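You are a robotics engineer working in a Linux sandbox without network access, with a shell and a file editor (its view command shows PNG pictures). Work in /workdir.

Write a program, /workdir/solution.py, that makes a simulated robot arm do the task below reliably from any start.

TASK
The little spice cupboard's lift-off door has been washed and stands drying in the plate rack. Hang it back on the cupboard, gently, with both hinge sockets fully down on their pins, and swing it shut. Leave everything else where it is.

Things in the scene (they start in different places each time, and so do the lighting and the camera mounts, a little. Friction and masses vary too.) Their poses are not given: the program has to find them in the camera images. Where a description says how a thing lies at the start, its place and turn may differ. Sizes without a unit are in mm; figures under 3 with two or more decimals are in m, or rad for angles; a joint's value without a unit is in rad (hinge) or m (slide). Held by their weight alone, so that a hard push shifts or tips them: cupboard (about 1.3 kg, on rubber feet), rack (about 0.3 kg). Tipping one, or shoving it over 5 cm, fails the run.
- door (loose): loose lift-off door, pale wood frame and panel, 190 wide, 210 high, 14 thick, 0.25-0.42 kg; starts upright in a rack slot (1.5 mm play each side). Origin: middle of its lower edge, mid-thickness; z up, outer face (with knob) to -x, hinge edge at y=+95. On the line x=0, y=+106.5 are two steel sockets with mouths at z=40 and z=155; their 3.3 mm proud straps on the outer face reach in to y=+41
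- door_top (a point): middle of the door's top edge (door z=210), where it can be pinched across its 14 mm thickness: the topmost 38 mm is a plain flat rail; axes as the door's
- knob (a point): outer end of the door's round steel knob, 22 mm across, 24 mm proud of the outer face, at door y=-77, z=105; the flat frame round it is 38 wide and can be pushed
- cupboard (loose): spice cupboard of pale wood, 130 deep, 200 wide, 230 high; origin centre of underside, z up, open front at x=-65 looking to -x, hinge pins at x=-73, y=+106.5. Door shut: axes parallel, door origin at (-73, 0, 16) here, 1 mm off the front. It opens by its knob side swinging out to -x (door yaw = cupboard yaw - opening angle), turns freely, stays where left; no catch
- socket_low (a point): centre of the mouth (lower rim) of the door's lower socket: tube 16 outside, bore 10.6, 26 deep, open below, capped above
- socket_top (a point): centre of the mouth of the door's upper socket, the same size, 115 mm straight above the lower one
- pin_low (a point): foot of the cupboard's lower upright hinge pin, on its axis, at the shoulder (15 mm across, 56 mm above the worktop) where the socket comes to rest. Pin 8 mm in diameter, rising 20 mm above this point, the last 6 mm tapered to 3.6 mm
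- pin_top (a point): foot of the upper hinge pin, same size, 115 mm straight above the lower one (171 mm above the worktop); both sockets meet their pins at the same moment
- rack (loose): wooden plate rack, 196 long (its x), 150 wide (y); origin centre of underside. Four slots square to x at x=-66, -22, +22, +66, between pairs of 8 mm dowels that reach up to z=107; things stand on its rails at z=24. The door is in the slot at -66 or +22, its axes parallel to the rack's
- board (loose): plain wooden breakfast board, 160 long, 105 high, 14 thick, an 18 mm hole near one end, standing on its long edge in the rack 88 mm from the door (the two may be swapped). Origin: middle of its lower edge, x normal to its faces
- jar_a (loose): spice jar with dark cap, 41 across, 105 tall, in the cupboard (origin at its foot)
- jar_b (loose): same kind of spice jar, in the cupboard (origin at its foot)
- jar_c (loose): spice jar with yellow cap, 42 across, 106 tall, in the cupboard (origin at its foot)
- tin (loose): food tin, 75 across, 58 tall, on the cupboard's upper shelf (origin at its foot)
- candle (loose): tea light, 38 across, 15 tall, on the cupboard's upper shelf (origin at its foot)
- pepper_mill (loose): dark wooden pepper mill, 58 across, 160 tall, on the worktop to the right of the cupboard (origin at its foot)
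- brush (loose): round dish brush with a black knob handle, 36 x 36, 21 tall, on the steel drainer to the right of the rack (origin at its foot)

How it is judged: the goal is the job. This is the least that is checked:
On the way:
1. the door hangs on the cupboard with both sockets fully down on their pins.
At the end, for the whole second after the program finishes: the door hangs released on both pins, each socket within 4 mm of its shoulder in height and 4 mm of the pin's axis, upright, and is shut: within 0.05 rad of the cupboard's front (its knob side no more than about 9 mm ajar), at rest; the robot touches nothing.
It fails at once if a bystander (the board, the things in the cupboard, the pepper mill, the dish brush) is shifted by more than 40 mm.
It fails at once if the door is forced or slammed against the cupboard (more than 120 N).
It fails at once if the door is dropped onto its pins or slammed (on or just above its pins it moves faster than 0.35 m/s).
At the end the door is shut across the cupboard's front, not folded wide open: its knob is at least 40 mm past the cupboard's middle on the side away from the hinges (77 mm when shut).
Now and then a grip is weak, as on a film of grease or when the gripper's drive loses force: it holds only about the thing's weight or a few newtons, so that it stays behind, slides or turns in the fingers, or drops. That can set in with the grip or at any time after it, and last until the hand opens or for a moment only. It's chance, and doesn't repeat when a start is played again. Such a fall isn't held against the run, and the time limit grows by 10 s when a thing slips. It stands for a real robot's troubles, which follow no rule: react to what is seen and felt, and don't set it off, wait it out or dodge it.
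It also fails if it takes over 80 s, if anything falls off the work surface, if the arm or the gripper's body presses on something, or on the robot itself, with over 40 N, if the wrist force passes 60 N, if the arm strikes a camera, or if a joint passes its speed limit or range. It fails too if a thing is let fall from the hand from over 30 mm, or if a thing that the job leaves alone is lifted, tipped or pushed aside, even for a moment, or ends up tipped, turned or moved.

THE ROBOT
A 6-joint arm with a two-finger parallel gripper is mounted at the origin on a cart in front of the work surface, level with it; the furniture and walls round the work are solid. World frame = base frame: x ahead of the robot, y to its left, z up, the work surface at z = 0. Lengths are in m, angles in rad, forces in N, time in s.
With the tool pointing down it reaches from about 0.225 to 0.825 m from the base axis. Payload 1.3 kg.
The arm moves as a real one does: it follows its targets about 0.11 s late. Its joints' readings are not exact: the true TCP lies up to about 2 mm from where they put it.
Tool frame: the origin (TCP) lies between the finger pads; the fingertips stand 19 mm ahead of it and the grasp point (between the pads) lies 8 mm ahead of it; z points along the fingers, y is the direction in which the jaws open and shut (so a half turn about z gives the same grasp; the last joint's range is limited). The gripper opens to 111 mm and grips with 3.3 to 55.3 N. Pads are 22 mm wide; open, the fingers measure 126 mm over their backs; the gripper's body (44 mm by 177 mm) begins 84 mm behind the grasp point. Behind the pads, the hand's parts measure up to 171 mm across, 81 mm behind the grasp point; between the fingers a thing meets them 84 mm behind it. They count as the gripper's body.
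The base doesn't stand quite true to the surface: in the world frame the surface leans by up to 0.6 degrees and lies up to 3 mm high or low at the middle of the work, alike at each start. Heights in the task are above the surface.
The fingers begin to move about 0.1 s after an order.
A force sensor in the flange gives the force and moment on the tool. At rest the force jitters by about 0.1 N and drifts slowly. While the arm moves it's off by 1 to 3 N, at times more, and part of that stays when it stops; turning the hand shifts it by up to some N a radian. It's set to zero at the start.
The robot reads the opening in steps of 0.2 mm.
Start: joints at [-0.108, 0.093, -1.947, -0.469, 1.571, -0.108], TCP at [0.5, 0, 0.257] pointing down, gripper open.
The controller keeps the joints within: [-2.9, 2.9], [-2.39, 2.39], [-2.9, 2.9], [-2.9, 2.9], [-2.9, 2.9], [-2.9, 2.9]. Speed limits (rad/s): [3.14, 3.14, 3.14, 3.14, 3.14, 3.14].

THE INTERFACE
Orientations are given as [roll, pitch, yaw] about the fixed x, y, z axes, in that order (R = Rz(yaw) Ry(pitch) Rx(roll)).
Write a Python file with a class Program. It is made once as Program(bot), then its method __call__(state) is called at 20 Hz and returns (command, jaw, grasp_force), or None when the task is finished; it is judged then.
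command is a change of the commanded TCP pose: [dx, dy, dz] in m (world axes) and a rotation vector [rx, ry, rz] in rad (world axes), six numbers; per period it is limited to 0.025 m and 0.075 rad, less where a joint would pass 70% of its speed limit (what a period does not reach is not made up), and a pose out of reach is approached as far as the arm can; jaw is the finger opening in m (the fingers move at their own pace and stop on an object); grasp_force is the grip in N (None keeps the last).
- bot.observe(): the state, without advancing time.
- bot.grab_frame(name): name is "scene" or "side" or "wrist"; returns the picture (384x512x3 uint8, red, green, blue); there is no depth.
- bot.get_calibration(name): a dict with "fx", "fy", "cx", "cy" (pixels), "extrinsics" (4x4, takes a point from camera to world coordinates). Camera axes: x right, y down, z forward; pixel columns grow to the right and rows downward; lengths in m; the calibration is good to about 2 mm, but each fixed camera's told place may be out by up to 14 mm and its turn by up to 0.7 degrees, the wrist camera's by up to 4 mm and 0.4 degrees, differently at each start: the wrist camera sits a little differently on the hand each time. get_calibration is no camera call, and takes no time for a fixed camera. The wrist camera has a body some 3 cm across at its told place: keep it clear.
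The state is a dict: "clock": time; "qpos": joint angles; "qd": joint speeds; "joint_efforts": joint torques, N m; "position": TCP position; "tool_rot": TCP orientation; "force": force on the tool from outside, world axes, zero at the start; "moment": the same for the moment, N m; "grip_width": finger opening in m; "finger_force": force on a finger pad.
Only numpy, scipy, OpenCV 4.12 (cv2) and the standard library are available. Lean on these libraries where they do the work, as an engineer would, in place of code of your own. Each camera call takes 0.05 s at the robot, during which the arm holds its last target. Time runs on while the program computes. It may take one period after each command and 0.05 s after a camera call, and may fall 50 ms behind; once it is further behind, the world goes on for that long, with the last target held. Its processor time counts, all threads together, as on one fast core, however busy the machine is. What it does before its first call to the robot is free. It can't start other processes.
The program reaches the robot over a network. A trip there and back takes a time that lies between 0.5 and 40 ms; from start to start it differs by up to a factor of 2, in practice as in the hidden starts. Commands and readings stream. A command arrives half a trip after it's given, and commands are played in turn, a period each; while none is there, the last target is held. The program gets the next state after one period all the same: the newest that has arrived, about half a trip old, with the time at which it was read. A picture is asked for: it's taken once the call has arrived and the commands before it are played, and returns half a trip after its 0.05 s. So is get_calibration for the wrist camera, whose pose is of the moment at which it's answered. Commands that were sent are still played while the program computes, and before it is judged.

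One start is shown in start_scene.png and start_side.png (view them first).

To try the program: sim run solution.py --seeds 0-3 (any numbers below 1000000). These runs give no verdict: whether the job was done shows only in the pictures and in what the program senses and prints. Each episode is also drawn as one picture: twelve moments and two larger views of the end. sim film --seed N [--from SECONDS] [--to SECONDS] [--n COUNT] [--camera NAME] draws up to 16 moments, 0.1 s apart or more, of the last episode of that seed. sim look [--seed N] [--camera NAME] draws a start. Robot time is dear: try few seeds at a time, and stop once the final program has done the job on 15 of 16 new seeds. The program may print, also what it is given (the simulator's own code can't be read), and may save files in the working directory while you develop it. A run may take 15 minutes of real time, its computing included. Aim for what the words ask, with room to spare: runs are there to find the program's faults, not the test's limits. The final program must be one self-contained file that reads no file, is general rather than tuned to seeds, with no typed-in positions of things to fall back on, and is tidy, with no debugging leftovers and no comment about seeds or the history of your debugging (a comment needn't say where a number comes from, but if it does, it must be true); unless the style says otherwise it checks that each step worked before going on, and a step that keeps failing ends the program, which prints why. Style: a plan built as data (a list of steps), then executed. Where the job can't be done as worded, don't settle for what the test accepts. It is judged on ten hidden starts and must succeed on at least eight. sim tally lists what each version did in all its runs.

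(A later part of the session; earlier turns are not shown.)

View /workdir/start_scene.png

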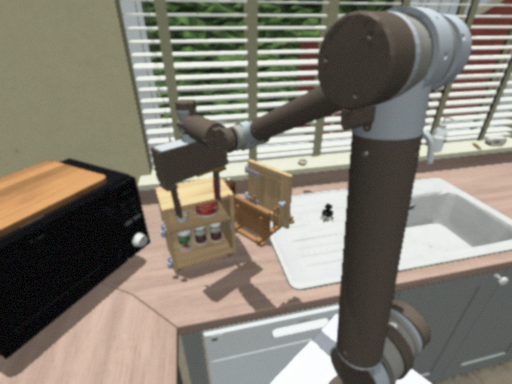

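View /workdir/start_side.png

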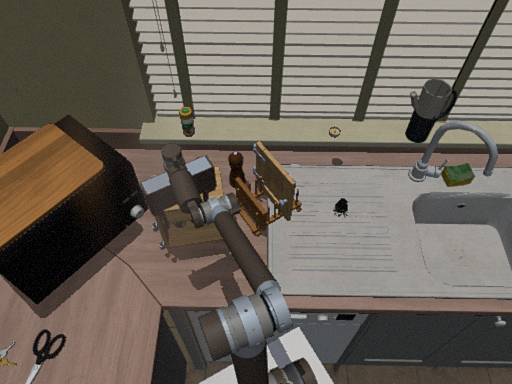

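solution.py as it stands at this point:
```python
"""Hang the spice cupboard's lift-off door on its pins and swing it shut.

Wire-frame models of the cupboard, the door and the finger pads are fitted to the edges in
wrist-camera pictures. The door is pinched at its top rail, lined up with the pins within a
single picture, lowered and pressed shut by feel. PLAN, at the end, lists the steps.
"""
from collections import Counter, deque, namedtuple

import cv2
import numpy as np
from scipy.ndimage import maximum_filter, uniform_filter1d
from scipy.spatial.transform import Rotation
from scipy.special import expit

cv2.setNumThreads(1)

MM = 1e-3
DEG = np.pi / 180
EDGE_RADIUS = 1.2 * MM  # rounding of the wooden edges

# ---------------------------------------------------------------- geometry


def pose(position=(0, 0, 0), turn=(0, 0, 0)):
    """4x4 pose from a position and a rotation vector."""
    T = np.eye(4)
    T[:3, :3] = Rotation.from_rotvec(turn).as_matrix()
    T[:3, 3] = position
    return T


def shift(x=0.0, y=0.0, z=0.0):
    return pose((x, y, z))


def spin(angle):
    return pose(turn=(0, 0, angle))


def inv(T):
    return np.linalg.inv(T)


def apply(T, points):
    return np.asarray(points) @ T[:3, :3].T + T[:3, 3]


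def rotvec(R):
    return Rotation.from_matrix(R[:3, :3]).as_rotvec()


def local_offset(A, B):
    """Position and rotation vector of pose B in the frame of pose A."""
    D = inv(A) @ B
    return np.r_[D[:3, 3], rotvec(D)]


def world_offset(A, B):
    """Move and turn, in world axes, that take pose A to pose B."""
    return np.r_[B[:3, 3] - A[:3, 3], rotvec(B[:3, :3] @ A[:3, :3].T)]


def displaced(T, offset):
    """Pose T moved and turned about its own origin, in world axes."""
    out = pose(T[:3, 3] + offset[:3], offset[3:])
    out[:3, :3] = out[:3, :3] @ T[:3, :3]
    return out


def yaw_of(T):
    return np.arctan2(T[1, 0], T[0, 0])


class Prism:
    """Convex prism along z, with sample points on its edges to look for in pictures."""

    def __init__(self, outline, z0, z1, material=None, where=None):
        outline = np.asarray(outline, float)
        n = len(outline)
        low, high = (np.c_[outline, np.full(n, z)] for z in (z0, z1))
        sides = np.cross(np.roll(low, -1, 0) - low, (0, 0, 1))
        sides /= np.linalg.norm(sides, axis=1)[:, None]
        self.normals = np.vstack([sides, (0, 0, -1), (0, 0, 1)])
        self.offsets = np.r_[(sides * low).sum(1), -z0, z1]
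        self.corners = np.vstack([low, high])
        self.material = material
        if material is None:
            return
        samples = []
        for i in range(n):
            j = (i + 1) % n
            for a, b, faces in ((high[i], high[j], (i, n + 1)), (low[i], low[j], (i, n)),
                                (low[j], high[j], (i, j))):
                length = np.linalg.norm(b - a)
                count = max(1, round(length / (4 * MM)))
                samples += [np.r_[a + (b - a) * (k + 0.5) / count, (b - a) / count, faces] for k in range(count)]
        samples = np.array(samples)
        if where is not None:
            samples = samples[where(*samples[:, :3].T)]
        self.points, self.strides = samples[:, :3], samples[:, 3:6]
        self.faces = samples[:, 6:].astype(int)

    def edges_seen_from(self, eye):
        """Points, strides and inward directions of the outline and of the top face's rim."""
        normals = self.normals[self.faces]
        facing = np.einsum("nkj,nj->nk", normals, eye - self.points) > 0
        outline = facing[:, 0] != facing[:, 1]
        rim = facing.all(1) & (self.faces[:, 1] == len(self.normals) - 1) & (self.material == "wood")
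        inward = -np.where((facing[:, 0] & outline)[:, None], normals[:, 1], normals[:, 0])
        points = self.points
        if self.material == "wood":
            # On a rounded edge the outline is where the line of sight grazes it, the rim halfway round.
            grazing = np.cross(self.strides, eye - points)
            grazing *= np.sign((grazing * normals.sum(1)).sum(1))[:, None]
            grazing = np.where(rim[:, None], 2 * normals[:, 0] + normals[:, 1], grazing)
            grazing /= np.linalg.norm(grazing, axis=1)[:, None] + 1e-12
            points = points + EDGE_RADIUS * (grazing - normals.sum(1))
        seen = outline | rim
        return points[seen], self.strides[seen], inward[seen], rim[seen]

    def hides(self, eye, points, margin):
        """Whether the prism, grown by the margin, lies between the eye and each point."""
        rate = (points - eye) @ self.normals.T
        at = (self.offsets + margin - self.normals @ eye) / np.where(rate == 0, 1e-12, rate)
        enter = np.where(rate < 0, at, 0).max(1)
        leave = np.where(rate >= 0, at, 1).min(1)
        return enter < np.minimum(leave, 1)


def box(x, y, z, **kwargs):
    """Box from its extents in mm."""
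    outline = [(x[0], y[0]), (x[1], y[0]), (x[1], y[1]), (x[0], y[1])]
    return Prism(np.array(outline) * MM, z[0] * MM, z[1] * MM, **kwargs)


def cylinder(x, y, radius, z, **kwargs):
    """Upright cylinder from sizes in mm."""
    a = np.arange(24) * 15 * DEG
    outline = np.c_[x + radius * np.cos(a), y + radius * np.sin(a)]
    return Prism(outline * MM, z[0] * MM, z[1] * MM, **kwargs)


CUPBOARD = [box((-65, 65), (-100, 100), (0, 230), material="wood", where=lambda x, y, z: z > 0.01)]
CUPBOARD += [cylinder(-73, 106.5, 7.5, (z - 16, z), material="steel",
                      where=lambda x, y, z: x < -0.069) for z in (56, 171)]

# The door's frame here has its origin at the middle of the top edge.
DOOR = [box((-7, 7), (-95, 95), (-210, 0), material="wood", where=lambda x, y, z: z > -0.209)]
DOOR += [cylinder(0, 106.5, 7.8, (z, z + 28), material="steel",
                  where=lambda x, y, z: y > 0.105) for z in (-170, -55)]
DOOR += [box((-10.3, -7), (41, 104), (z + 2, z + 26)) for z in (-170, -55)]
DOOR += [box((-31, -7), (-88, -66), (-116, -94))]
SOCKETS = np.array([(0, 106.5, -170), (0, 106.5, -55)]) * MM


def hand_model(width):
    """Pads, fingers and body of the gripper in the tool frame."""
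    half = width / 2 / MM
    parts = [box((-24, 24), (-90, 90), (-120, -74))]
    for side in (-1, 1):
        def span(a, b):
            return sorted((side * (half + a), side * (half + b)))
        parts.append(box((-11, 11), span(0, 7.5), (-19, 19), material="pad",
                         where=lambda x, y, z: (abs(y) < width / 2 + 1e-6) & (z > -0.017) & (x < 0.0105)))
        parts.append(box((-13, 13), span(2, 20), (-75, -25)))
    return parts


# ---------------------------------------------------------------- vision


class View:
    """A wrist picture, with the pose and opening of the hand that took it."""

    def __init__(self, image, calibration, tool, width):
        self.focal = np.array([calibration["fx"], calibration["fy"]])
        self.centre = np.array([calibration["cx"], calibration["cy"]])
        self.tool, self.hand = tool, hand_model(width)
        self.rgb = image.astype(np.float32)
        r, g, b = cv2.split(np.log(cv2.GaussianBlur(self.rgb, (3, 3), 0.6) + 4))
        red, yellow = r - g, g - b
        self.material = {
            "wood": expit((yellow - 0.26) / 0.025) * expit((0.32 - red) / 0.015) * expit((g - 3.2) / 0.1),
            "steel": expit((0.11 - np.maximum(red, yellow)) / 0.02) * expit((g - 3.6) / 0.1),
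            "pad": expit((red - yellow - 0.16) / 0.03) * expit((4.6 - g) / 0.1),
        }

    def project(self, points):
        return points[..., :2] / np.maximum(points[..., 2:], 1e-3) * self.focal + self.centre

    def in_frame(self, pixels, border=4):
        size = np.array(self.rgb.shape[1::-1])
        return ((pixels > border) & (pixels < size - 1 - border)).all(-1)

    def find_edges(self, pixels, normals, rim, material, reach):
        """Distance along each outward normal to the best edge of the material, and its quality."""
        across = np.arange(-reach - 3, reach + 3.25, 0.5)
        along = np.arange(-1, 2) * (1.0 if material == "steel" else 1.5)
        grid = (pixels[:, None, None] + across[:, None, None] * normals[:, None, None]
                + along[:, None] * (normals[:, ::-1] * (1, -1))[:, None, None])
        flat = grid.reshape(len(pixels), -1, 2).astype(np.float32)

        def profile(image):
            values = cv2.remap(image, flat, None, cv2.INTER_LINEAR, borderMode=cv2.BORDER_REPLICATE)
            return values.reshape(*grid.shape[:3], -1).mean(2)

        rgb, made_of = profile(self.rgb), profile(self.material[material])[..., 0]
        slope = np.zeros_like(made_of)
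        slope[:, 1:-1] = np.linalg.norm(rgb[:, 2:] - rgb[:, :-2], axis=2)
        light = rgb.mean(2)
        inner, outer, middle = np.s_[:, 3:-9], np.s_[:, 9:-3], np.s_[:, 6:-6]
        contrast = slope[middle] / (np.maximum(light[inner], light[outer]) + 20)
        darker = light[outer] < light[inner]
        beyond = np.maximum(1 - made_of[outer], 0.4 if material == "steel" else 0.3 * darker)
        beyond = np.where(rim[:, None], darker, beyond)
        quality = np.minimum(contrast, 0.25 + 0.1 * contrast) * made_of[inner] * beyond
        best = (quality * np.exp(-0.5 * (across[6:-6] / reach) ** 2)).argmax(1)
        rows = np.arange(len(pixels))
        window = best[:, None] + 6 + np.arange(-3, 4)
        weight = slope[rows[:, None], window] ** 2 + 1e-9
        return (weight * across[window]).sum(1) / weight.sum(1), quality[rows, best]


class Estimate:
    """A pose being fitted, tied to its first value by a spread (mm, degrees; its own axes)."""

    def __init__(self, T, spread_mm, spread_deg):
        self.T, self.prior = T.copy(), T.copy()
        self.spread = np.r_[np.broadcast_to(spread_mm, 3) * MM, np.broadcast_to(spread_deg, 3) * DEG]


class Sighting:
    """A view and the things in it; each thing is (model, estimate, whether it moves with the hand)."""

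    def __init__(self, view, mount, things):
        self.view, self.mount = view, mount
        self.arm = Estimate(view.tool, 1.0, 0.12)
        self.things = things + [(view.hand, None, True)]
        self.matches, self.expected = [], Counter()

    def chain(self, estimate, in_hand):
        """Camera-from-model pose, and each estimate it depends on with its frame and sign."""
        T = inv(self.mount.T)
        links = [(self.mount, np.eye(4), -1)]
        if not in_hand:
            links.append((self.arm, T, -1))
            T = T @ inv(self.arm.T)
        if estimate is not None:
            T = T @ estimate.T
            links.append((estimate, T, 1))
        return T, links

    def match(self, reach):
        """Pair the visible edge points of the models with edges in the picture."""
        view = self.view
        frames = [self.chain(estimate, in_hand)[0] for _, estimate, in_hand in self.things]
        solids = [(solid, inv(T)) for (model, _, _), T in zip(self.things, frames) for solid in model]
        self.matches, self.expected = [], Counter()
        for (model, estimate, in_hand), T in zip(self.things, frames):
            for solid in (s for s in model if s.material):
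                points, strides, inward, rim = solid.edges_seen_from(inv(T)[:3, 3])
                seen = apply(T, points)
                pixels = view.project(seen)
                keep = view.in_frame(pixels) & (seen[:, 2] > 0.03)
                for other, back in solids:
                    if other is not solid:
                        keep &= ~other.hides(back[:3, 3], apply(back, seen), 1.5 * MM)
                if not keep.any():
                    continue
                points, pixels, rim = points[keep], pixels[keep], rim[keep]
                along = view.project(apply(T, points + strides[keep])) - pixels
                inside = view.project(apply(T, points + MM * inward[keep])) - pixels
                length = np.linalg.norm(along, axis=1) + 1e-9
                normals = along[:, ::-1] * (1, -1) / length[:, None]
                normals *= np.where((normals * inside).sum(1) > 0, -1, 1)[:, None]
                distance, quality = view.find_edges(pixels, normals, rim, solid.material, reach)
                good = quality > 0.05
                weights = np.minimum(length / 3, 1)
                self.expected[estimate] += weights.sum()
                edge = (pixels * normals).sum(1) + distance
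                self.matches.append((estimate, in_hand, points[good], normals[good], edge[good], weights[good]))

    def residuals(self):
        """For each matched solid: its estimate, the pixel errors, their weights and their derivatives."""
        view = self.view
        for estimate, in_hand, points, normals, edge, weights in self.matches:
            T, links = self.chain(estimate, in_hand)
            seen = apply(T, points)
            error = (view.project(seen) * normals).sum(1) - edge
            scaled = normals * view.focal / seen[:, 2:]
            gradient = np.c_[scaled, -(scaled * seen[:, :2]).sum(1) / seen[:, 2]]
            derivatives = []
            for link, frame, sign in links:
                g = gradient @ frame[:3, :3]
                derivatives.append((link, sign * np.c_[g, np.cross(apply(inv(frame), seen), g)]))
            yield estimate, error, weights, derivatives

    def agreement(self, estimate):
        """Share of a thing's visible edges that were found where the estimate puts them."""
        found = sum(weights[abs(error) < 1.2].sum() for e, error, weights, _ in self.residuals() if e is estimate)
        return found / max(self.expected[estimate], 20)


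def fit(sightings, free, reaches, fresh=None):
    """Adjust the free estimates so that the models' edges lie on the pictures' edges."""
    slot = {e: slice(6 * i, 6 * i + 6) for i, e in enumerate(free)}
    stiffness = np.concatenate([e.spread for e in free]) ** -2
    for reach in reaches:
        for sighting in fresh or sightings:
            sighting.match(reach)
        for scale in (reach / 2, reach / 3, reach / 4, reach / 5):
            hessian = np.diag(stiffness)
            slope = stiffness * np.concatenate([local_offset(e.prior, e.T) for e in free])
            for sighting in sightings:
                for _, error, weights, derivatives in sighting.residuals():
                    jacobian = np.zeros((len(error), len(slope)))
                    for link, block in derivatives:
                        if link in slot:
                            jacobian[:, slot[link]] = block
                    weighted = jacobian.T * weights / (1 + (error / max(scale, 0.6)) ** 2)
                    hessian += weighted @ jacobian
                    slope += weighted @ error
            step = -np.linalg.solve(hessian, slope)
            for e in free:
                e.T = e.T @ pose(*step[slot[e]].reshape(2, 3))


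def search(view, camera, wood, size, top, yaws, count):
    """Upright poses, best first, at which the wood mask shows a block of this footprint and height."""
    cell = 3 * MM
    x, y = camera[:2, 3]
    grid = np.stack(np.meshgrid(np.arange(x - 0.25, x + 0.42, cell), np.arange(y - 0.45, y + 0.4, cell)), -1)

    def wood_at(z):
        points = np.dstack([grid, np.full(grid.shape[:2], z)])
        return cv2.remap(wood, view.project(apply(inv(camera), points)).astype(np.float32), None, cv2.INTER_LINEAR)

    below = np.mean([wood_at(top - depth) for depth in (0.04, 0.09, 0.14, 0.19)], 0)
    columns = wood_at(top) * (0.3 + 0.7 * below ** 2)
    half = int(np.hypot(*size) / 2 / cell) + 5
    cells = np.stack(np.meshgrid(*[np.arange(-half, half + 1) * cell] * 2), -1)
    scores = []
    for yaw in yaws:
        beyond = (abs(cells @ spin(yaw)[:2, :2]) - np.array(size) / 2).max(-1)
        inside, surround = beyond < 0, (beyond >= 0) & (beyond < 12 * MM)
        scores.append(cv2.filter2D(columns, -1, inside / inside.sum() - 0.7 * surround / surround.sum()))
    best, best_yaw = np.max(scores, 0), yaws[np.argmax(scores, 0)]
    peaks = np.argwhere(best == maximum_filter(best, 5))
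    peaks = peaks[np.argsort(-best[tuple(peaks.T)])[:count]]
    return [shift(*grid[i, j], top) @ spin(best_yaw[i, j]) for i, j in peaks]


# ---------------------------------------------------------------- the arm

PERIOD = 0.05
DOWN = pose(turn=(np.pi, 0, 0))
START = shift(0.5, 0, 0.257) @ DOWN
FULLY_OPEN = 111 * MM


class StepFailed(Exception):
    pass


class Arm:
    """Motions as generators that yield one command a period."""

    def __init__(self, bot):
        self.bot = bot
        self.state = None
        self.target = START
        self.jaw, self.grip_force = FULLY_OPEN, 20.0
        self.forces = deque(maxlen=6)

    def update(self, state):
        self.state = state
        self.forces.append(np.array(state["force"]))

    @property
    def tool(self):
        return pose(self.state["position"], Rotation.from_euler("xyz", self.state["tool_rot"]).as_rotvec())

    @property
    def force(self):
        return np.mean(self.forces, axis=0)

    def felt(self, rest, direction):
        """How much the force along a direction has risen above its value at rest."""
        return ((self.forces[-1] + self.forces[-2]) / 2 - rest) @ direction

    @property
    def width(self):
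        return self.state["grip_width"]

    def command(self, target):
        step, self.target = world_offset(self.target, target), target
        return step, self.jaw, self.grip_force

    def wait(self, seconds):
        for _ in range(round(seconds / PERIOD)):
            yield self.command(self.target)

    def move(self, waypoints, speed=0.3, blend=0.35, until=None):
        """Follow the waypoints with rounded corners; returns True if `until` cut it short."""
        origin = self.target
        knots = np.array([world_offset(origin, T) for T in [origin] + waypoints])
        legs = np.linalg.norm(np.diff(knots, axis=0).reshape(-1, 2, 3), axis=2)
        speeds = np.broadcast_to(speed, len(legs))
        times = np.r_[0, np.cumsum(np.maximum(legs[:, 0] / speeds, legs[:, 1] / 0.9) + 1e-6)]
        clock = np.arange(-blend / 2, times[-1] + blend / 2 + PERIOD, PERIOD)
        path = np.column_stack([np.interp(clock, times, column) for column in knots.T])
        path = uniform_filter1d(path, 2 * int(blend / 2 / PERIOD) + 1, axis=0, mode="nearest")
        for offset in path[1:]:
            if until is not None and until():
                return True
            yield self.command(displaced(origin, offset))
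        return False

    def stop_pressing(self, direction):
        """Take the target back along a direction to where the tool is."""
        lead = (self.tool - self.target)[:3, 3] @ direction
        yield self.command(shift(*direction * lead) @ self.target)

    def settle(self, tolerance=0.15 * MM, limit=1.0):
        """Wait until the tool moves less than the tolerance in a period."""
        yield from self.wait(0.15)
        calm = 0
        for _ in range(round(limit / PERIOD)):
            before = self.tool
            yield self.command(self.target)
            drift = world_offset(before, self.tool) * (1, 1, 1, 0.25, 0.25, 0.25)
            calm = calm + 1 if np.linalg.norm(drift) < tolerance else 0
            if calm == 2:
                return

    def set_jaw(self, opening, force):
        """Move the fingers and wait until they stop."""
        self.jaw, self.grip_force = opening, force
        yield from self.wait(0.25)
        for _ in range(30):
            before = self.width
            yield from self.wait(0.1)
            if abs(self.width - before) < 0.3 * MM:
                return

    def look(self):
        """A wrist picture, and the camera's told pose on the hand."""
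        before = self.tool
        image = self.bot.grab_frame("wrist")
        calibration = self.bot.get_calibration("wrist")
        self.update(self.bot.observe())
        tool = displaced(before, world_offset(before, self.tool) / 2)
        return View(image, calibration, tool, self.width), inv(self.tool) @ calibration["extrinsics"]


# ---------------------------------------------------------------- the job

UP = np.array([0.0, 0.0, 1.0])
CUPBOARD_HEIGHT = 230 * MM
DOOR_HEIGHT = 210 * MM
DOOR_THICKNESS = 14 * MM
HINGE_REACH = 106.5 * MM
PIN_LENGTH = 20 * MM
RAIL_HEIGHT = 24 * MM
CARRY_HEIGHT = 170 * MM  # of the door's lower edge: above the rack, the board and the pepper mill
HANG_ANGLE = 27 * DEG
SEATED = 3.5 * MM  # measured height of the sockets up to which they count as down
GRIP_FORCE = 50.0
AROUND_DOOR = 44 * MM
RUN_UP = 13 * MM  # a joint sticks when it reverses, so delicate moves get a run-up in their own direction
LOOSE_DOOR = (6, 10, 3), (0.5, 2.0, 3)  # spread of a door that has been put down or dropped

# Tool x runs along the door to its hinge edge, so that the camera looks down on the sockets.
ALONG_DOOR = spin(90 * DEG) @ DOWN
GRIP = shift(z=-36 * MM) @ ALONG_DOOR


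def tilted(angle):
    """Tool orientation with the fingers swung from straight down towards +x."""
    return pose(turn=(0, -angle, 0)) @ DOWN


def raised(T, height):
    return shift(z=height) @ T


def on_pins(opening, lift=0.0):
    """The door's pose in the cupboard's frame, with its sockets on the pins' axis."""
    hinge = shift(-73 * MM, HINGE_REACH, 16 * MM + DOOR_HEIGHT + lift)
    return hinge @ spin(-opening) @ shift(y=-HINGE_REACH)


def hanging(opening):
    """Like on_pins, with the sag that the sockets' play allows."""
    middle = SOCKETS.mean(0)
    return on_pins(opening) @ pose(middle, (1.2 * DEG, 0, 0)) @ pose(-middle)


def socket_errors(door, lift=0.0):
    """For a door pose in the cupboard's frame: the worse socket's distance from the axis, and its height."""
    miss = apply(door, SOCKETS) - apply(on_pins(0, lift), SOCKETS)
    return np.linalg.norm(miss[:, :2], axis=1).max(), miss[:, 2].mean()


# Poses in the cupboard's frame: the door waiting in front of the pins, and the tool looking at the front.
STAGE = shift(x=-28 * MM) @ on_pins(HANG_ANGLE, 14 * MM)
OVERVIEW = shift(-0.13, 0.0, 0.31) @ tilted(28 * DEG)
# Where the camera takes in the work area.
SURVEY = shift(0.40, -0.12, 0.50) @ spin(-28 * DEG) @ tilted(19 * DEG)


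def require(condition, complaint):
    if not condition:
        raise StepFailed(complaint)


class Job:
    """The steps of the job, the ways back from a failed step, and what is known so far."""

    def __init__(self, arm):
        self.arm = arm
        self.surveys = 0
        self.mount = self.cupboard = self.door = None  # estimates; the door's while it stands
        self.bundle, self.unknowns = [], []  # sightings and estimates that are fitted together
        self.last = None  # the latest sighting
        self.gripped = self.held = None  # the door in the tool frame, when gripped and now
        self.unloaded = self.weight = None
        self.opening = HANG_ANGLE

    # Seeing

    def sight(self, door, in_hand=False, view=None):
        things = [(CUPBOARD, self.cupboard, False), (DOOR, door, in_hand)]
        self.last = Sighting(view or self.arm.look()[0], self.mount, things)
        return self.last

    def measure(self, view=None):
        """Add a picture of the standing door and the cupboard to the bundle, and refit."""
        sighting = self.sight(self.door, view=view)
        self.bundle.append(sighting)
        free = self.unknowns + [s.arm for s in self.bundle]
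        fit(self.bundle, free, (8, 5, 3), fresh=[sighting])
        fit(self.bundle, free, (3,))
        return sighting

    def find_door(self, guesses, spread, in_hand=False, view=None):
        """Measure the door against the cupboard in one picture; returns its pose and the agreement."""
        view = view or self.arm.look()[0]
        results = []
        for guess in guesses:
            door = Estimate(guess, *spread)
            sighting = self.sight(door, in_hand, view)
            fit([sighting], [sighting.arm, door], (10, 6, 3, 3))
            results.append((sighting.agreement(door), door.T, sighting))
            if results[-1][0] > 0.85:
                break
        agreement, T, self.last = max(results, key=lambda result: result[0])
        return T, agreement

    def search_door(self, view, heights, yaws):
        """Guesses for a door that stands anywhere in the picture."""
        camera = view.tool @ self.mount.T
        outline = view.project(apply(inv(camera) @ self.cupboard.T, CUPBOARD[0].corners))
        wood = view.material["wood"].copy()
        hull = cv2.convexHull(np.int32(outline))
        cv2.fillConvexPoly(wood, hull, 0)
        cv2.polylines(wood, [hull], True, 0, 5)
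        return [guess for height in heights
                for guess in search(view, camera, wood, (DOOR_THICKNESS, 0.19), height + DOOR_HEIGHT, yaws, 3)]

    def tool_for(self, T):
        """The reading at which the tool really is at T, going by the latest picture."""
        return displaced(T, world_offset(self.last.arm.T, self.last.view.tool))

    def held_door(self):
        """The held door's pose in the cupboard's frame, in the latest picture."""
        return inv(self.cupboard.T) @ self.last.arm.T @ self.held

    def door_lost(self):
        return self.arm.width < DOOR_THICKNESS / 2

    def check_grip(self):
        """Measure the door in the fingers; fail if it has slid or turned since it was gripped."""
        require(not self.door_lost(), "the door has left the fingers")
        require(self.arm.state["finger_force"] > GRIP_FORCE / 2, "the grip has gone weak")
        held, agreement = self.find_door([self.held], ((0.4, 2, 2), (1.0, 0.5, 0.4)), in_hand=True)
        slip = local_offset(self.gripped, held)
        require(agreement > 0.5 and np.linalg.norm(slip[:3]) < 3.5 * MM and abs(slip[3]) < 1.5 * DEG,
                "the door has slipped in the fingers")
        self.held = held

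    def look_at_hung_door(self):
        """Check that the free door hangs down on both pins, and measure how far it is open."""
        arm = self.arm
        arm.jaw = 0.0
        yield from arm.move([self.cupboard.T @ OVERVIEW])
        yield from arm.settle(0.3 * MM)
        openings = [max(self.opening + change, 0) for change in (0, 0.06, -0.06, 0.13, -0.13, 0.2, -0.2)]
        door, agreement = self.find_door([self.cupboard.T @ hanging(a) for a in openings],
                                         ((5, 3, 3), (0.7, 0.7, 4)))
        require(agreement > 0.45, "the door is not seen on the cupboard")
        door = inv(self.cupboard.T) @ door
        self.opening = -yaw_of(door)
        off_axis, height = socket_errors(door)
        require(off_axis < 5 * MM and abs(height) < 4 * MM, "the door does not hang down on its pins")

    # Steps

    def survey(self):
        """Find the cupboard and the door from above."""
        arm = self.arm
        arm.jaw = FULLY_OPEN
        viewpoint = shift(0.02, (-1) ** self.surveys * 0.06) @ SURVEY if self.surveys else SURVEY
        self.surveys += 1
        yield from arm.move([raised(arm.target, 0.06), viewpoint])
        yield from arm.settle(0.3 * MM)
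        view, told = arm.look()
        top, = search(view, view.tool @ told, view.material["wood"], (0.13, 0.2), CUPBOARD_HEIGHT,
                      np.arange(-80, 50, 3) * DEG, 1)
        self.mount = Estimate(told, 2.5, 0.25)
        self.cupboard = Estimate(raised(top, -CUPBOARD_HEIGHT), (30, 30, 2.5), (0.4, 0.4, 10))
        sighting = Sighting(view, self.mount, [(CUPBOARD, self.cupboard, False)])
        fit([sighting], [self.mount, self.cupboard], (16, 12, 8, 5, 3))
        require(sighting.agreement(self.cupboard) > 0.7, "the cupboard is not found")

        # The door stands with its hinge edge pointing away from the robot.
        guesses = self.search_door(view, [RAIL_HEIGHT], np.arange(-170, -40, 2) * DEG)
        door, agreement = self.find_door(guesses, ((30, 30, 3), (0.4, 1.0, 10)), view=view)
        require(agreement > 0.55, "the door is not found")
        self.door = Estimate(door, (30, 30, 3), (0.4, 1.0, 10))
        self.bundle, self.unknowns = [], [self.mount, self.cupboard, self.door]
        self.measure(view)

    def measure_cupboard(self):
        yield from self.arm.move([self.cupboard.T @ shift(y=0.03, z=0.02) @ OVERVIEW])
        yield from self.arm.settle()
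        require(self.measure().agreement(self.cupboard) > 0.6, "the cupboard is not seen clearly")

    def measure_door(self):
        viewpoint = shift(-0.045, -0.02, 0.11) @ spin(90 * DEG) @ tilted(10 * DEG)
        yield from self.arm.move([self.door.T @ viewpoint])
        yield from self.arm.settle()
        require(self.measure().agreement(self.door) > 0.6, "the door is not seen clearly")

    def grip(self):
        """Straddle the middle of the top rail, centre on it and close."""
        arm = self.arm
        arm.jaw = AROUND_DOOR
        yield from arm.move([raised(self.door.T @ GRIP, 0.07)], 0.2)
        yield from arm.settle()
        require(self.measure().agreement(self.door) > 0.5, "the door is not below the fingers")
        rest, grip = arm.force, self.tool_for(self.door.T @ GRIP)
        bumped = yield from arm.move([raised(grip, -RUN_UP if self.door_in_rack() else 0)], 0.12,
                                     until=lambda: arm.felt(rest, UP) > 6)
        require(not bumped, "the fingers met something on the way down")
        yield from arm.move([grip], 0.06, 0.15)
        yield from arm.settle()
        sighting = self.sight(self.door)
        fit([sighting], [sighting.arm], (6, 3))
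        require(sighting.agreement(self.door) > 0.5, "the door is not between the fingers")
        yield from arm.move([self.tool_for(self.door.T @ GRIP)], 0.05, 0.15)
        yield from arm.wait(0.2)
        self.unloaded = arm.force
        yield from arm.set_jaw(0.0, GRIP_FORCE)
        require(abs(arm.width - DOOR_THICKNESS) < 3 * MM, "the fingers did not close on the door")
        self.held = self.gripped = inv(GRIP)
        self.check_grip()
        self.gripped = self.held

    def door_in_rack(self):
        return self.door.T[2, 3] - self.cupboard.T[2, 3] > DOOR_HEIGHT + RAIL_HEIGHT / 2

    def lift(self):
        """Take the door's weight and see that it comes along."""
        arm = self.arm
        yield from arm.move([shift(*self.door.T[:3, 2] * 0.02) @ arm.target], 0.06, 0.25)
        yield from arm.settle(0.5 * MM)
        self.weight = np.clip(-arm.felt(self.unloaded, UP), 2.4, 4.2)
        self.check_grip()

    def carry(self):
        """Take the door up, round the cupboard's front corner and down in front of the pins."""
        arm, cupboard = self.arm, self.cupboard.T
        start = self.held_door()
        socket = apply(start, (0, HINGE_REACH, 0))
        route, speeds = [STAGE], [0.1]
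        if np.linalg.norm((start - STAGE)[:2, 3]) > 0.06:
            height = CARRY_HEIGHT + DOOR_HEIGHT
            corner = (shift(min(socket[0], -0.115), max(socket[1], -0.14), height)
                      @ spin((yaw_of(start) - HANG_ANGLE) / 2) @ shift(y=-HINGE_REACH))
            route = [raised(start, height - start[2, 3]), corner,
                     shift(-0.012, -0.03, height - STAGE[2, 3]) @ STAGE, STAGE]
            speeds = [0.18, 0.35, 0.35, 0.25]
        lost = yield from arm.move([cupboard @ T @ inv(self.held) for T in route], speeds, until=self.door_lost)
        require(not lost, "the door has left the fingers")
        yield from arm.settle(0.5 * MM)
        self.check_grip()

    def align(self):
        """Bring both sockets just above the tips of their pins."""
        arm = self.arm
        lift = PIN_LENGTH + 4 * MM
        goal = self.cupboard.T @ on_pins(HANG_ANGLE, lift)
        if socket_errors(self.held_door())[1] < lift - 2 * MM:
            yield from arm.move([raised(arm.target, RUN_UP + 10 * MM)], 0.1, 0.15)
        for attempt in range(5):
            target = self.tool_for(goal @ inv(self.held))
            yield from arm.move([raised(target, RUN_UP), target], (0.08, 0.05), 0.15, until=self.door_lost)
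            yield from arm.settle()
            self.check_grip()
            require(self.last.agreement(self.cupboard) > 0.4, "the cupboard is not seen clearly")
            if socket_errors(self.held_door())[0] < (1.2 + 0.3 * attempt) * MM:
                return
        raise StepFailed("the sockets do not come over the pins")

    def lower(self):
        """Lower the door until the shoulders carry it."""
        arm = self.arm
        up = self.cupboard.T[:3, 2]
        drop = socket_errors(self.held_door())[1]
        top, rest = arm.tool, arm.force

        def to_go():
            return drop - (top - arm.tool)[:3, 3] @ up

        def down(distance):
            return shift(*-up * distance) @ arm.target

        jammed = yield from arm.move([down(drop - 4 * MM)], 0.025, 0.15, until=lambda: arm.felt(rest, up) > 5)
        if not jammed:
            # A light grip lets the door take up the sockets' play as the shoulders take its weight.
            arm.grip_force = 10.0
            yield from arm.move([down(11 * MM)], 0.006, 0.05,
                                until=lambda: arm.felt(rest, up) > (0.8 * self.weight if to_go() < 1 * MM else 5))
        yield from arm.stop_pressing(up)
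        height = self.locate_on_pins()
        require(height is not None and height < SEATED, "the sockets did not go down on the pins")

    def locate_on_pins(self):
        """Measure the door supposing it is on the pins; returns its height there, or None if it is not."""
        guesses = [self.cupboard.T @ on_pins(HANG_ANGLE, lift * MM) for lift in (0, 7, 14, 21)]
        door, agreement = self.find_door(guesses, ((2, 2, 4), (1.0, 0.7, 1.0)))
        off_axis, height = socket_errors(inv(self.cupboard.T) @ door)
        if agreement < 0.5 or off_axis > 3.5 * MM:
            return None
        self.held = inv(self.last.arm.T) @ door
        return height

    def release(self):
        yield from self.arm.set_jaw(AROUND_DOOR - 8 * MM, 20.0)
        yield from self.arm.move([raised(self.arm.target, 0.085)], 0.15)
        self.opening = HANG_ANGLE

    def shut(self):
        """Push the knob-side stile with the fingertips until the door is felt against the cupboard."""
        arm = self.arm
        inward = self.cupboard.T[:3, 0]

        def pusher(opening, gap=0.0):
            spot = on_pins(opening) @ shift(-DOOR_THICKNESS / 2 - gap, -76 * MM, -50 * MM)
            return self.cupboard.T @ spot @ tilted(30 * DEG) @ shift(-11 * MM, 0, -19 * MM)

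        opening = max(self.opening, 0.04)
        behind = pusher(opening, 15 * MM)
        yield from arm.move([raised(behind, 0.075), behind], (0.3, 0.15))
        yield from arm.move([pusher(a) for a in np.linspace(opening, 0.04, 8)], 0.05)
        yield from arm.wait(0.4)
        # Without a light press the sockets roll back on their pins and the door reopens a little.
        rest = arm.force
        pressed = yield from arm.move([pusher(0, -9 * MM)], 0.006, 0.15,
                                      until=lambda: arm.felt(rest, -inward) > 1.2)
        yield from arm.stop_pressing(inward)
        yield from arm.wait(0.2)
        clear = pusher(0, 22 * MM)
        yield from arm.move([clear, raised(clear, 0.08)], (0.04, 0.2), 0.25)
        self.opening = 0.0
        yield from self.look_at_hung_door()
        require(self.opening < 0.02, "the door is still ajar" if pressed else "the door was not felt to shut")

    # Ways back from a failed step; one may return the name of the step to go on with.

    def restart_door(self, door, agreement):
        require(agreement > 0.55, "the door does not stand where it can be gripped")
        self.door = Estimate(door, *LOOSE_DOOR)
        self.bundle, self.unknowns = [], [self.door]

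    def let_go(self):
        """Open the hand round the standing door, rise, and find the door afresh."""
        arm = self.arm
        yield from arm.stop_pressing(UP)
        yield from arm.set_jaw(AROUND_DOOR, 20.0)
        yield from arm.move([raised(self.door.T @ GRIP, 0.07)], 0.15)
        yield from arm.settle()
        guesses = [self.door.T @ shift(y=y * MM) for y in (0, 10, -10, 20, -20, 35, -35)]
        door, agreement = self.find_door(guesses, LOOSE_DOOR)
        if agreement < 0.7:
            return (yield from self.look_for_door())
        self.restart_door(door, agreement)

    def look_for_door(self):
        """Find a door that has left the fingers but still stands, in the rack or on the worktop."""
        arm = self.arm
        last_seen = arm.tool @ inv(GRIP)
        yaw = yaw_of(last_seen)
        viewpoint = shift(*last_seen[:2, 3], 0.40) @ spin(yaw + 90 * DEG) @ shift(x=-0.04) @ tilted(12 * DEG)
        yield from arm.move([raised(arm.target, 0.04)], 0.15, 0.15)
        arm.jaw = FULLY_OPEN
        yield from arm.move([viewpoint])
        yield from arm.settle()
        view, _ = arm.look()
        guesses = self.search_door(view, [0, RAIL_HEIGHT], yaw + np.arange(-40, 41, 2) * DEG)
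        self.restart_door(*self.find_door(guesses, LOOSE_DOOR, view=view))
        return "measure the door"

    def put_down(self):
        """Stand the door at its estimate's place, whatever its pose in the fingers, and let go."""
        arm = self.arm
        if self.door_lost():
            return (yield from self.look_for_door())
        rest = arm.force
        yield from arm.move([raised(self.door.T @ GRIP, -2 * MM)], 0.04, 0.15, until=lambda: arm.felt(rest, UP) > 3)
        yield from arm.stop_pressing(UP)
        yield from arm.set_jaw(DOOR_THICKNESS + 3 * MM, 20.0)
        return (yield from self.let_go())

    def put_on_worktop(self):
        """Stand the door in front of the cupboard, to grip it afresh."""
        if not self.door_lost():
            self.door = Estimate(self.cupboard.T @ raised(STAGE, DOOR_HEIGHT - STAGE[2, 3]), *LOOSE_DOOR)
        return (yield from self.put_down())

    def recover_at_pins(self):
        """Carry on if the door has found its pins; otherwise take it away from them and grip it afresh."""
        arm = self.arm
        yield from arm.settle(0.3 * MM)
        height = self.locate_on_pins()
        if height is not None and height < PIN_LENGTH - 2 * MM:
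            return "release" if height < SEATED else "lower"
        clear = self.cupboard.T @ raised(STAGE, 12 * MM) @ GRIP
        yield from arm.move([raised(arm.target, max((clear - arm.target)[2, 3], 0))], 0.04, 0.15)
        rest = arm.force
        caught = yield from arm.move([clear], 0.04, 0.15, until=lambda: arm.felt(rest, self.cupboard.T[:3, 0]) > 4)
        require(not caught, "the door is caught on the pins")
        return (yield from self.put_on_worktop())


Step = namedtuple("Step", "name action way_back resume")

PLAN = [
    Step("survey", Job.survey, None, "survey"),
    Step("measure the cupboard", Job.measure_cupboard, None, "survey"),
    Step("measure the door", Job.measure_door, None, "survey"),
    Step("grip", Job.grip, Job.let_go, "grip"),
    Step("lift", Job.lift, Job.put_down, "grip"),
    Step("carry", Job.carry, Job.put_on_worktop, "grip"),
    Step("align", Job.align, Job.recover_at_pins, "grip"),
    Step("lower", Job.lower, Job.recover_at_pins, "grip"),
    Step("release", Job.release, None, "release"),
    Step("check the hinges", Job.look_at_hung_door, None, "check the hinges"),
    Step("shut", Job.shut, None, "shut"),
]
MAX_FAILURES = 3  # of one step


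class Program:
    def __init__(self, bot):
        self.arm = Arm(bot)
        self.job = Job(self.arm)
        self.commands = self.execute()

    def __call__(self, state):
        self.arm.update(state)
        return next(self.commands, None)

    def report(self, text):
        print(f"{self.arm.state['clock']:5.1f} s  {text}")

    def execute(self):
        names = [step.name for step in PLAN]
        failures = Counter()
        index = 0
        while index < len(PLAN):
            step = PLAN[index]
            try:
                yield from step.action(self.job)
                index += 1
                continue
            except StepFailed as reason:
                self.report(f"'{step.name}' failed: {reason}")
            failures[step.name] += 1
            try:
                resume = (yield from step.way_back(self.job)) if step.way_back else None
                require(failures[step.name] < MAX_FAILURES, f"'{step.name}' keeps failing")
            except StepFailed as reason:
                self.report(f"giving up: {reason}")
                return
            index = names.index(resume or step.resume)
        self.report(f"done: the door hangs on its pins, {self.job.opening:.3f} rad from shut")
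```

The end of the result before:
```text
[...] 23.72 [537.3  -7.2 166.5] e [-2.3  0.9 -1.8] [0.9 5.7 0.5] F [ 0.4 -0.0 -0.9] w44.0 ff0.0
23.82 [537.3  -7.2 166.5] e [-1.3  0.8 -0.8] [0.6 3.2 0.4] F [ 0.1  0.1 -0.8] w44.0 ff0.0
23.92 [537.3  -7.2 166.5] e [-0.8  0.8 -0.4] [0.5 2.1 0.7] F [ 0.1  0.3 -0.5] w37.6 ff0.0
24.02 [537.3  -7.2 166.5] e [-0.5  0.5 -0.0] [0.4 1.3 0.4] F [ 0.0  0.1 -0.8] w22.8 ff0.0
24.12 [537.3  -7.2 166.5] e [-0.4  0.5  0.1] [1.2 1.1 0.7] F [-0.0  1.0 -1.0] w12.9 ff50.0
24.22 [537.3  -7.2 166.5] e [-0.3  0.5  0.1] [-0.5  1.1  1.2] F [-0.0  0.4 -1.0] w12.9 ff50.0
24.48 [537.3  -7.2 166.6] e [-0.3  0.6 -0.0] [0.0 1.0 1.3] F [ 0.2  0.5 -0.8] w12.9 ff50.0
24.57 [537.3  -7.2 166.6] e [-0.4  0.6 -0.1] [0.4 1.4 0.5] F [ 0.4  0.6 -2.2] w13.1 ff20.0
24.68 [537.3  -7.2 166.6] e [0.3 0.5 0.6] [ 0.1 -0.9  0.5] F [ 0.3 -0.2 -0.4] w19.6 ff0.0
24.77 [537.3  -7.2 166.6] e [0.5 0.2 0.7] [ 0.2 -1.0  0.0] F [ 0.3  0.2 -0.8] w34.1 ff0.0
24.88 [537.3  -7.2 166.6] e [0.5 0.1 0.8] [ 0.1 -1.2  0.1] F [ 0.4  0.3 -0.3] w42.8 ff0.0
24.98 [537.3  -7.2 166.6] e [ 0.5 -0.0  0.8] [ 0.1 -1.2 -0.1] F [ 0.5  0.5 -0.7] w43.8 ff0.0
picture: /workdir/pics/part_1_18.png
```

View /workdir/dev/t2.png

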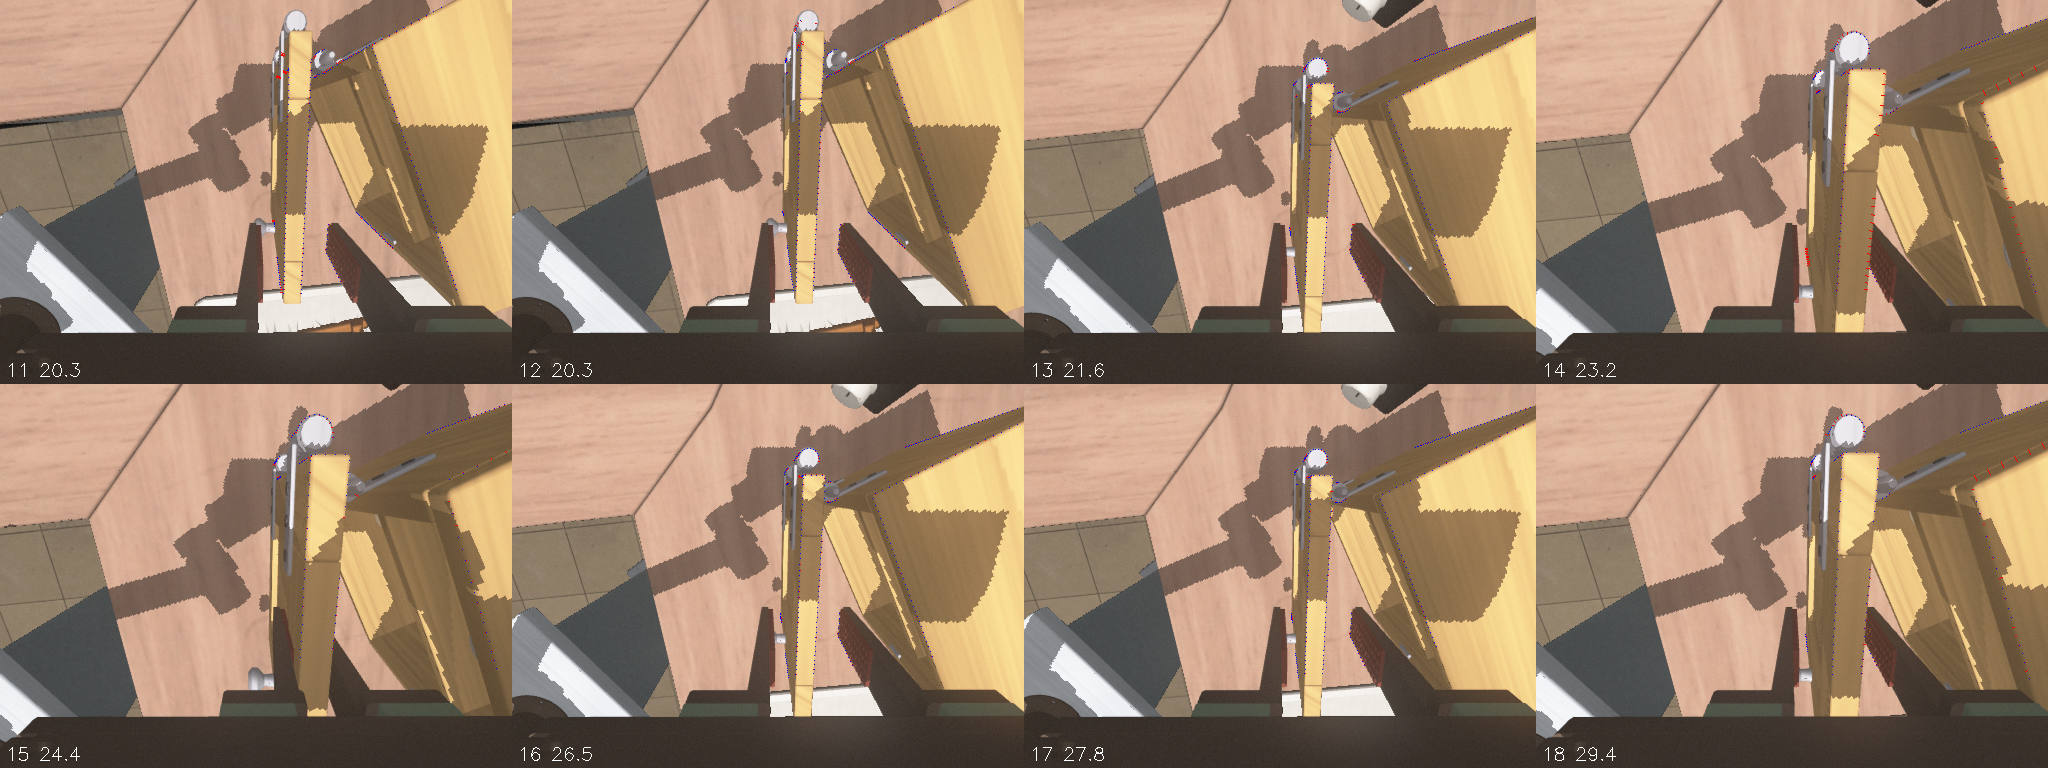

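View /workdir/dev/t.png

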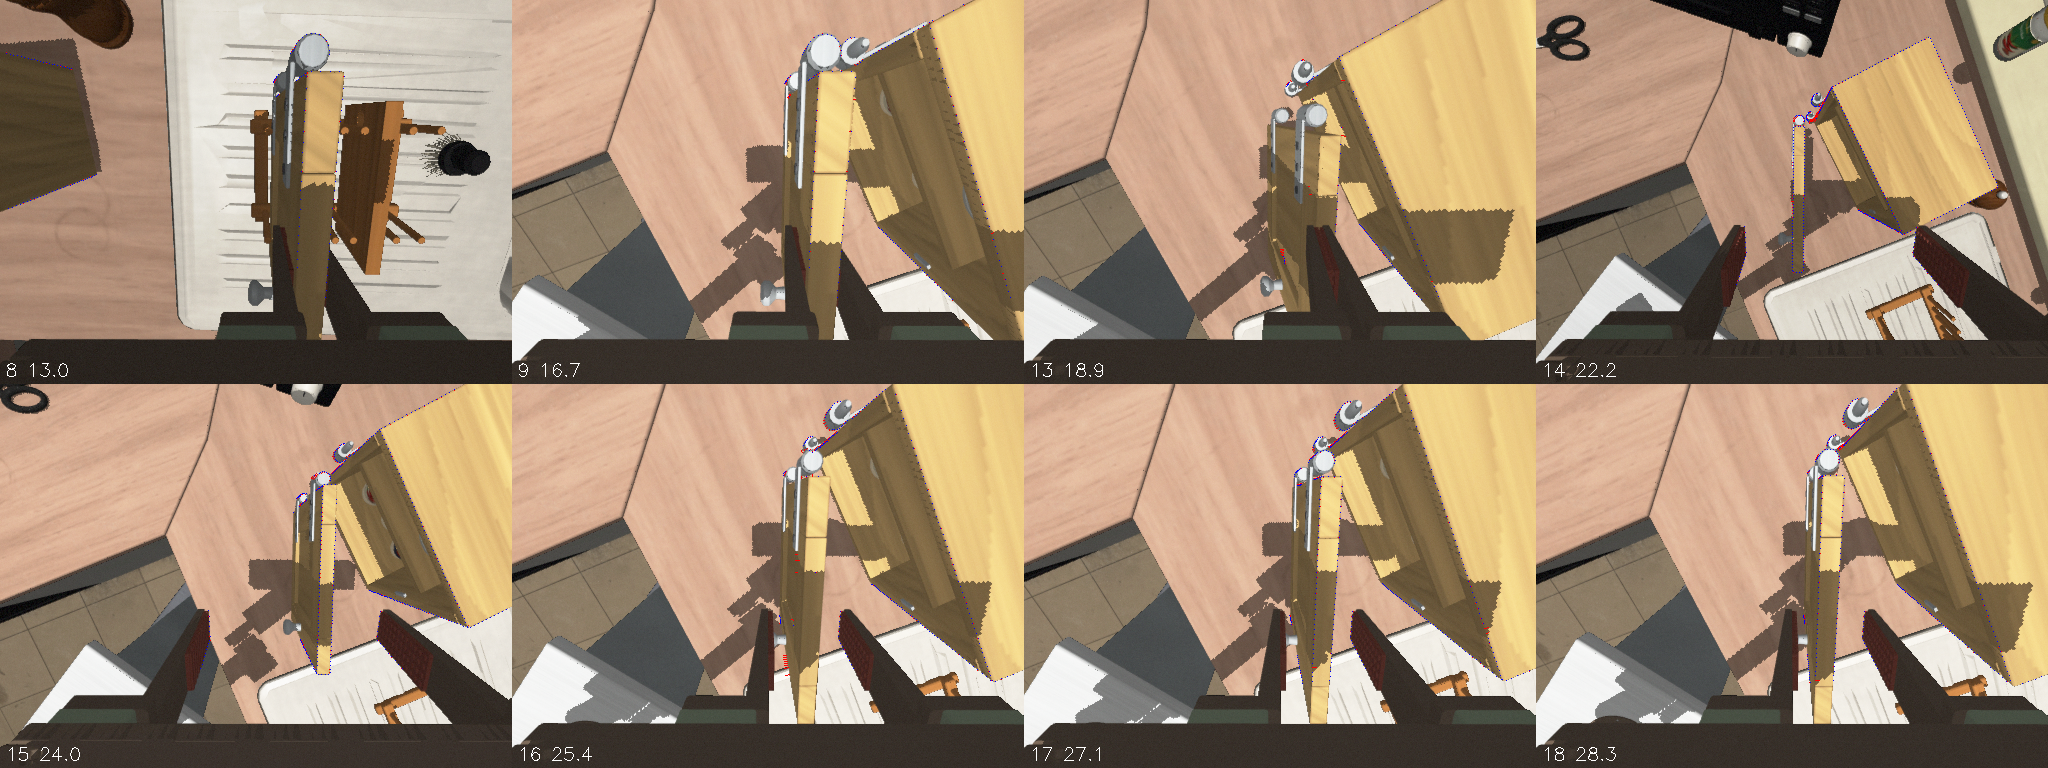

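```bash
cd /workdir; python3 - <<'E'
s=open('solution.py').read()
def rep(a,b):
    global s
    assert s.count(a)==1,a
    s=s.replace(a,b)
rep("LOOSE_DOOR = (6, 10, 3), (0.5, 2.0, 3)","LOOSE_DOOR = (6, 10, 0.7), (0.5, 2.0, 3)")
rep("RUN_UP = 13 * MM","RUN_UP = 10 * MM")
rep("height + DOOR_HEIGHT, yaws, 3)]","floor + height + DOOR_HEIGHT, yaws, 3)]")
rep("        camera = view.tool @ self.mount.T\n","        camera, floor = view.tool @ self.mount.T, self.cupboard.T[2, 3]\n")
rep('''        sighting = self.sight(self.door)
        fit([sighting], [sighting.arm], (6, 3))
        require(sighting.agreement(self.door) > 0.5, "the door is not between the fingers")
        yield from arm.move([self.tool_for(self.door.T @ GRIP)], 0.05, 0.15)
''','''        door, agreement = self.find_door([self.door.T], ((2, 2, 1), (0.2, 0.3, 0.3)))
        require(agreement > 0.5, "the door is not between the fingers")
        yield from arm.move([self.tool_for(door @ GRIP)], 0.05, 0.15)
''')
rep('''        self.held = self.gripped = inv(GRIP)
        self.check_grip()
        self.gripped = self.held
''','''        self.held, agreement = self.find_door([inv(GRIP)], HELD_DOOR, in_hand=True)
        require(agreement > 0.5, "the door is not seen in the fingers")
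        self.gripped = self.held
''')
rep("self.find_door([self.held], ((0.4, 2, 2), (1.0, 0.5, 0.4)), in_hand=True)","self.find_door([self.held], HELD_DOOR, in_hand=True)")
rep("LOOSE_DOOR = (6, 10, 0.7), (0.5, 2.0, 3)  # spread of a door that has been put down or dropped\n",
'''
# How far the door may be from where it is expected: mm along and degrees about its own axes.
RACKED_DOOR = (30, 30, 3), (0.4, 1.0, 10)
HELD_DOOR = (0.4, 2, 2), (1.0, 0.5, 0.4)
LOOSE_DOOR = (6, 10, 0.7), (0.5, 2.0, 3)
''')
rep("self.find_door(guesses, ((30, 30, 3), (0.4, 1.0, 10)), view=view)","self.find_door(guesses, RACKED_DOOR, view=view)")
rep("Estimate(door, (30, 30, 3), (0.4, 1.0, 10))","Estimate(door, *RACKED_DOOR)")
rep("shift(-0.012, -0.03, height","shift(-0.012, -0.02, height")
rep('''        lost = yield from arm.move([cupboard @ T @ inv(self.held) for T in route], speeds, until=self.door_lost)
        require(not lost, "the door has left the fingers")
        yield from arm.settle(0.5 * MM)
''','''        yield from self.move_door([cupboard @ T @ inv(self.held) for T in route], speeds, 0.35, 0.5 * MM)
''')
rep('''    # Steps
''','''    def move_door(self, waypoints, speeds, blend, calm):
        """Move with the door in hand and come to rest; fail at once if it leaves the fingers."""
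        for command in chain(self.arm.move(waypoints, speeds, blend), self.arm.settle(calm)):
            require(not self.door_lost(), "the door has left the fingers")
            yield command

    # Steps
''')
rep("from collections import Counter, deque, namedtuple\n","from collections import Counter, deque, namedtuple\nfrom itertools import chain\n")
s=s.replace("def chain(self","def links(self").replace("self.chain(","self.links(")
rep('''        if socket_errors(self.held_door())[1] < lift - 2 * MM:
            yield from arm.move([raised(arm.target, RUN_UP + 10 * MM)], 0.1, 0.15)
''','''        yield from arm.move([raised(arm.target, lift + RUN_UP - socket_errors(self.held_door())[1])], 0.1, 0.15)
''')
rep('''            yield from arm.move([raised(target, RUN_UP), target], (0.08, 0.05), 0.15, until=self.door_lost)
            yield from arm.settle()
''','''            yield from self.move_door([raised(target, RUN_UP), target], (0.08, 0.05), 0.15, 0.15 * MM)
''')
rep('''        yield from arm.move([raised(arm.target, 0.04)], 0.15, 0.15)
''','''        yield from arm.stop_pressing(UP)
        yield from arm.move([raised(arm.target, 0.04)], 0.15, 0.15)
''')
rep('''        yield from arm.settle(0.3 * MM)
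        height = self.locate_on_pins()
''','''        if self.door_lost():
            return (yield from self.look_for_door())
        height = self.locate_on_pins()
''')
rep("MAX_FAILURES = 3","MAX_FAILURES = 4")
open('solution.py','w').write(s)
E
sed -i 's/s.chain(/s.links(/' dev/wrap_tail.py
cat > dev/inj.sh <<'E'
cd /workdir; (cat solution.py dev/wrap_tail.py dev/inj.py; echo "COND=\"$2\";DUR=$3") > dev/inj_$1.py; sim run dev/inj_$1.py --seeds $1 | grep -v "^seed.*drawn\|^1 run"
E
sh dev/inj.sh 14 "name=='carry' and vz<-.002 and z<.245" 9
sh dev/inj.sh 19 "name=='align' and since>0.45" 0.2
sh dev/inj.sh 20 "name=='carry' and vz<-.002 and z<.30" 0.5
sh dev/inj.sh 21 "name=='align' and since>0.05" 0.06
```

```text
seed 14: ran (48.29 s, 1.98 s of it while the program computed)
  peaks (forces smoothed over 0.04 s; joint_speed as a share of its limit): {'wrist_N': 4.56, 'joint_speed': 0.34}
  printed:
    inject at 16.075 0.23706251776642367
     16.8 s  'carry' failed: the grip has gone weak
     46.9 s  done: the door hangs on its pins, -0.004 rad from shut
    survey@0.0 cupboard@2.0 door@4.9 grip@7.4 lift@12.2 carry@13.1 door@22.7 grip@24.6 lift@28.8 carry@29.8 align@31.1 lower@33.0 release@35.0 hinges@36.5 shut@38.7
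    sockets 31.1:(27.3,13.2) 33.0:(0.8,25.4) 35.0:(1.9,0.3) 38.7:(1.7,-0.8) 46.9:(1.5,-0.1) W 3.0179636110861487
    agree 99/99 99/79 99/15 99/14 99/79 97/33 98/87 15/96 0/89 0/87 0/85 77/21 77/21 75/23 77/17 73/17 75/17 73/14 98/98 100/92 65/94 96/85 95/89 100/87 94/87 100/82 95/85 99/97 100/98
    log /workdir/dev/logs/5271707.pkl end 46.8
seed 19: ran (21.86 s, 1.86 s of it while the program computed)
  peaks (forces smoothed over 0.04 s; joint_speed as a share of its limit): {'wrist_N': 13.59, 'joint_speed': 0.34}
  printed:
    inject at 17.0917 0.2224266913789727
     17.9 s  'align' failed: the door has left the fingers
     19.9 s  giving up: the door does not stand where it can be gripped
    survey@0.0 cupboard@2.0 door@4.8 grip@7.2 lift@11.9 carry@12.9 align@16.6
    sockets 16.6:(27.9,13.9) W 2.711755505845603
    agree 89/89 91/98 91/98 95/98 100/99 100/97 100/93 100/97 100/96 100/97 66/13 66/9 67/12 67/10 66/16 66/8
    log /workdir/dev/logs/5300230.pkl end 19.7917
seed 20: ran (44.06 s, 2.09 s of it while the program computed)
  peaks (forces smoothed over 0.04 s; joint_speed as a share of its limit): {'wrist_N': 12.88, 'joint_speed': 0.36}
  printed:
    inject at 15.0583 0.29864400348635883
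     16.1 s  'carry' failed: the door has slipped in the fingers
     29.9 s  'lower' failed: the sockets did not go down on the pins
     42.6 s  done: the door hangs on its pins, -0.001 rad from shut
    survey@0.0 cupboard@2.0 door@4.7 grip@7.2 lift@11.9 carry@12.8 grip@18.5 lift@22.5 carry@23.5 align@24.9 lower@28.0 release@30.2 hinges@31.9 shut@34.1
    sockets 24.9:(27.8,11.7) 26.8:(1.7,26.2) 28.0:(1.0,25.7) 29.9:(4.0,2.6) 30.2:(2.8,0.4) 34.1:(1.5,-2.2) 42.6:(1.2,-0.3) W 3.645382863053579
    agree 98/98 98/99 98/99 98/96 93/98 82/96 71/80 71/80 79/81 97/23 79/18 86/28 78/21 99/93 93/96 62/85 81/90 90/89 92/86 96/78 96/77 97/76 95/76 97/79 91/24 97/80 95/77 98/78 96/32 98/93 98/99
    log /workdir/dev/logs/5365285.pkl end 42.55
seed 21: ran (20.76 s, 1.09 s of it while the program computed)
  peaks (forces smoothed over 0.04 s; joint_speed as a share of its limit): {'wrist_N': 10.2, 'joint_speed': 0.31}
  printed:
    inject at 17.2667 0.20349854617175236
     18.6 s  'align' failed: the door has slipped in the fingers
     19.4 s  giving up: the door is caught on the pins
    survey@0.0 cupboard@2.0 door@4.8 grip@7.6 lift@12.3 carry@13.2 align@17.2
    sockets 17.2:(26.9,13.4) 18.8:(11.8,-2.8) W 3.5584778912101918
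    agree 99/99 98/98 99/98 99/0 100/98 0/99 0/97 0/100 0/98 100/96 61/43 62/92
    log /workdir/dev/logs/5391552.pkl end 19.4417
```

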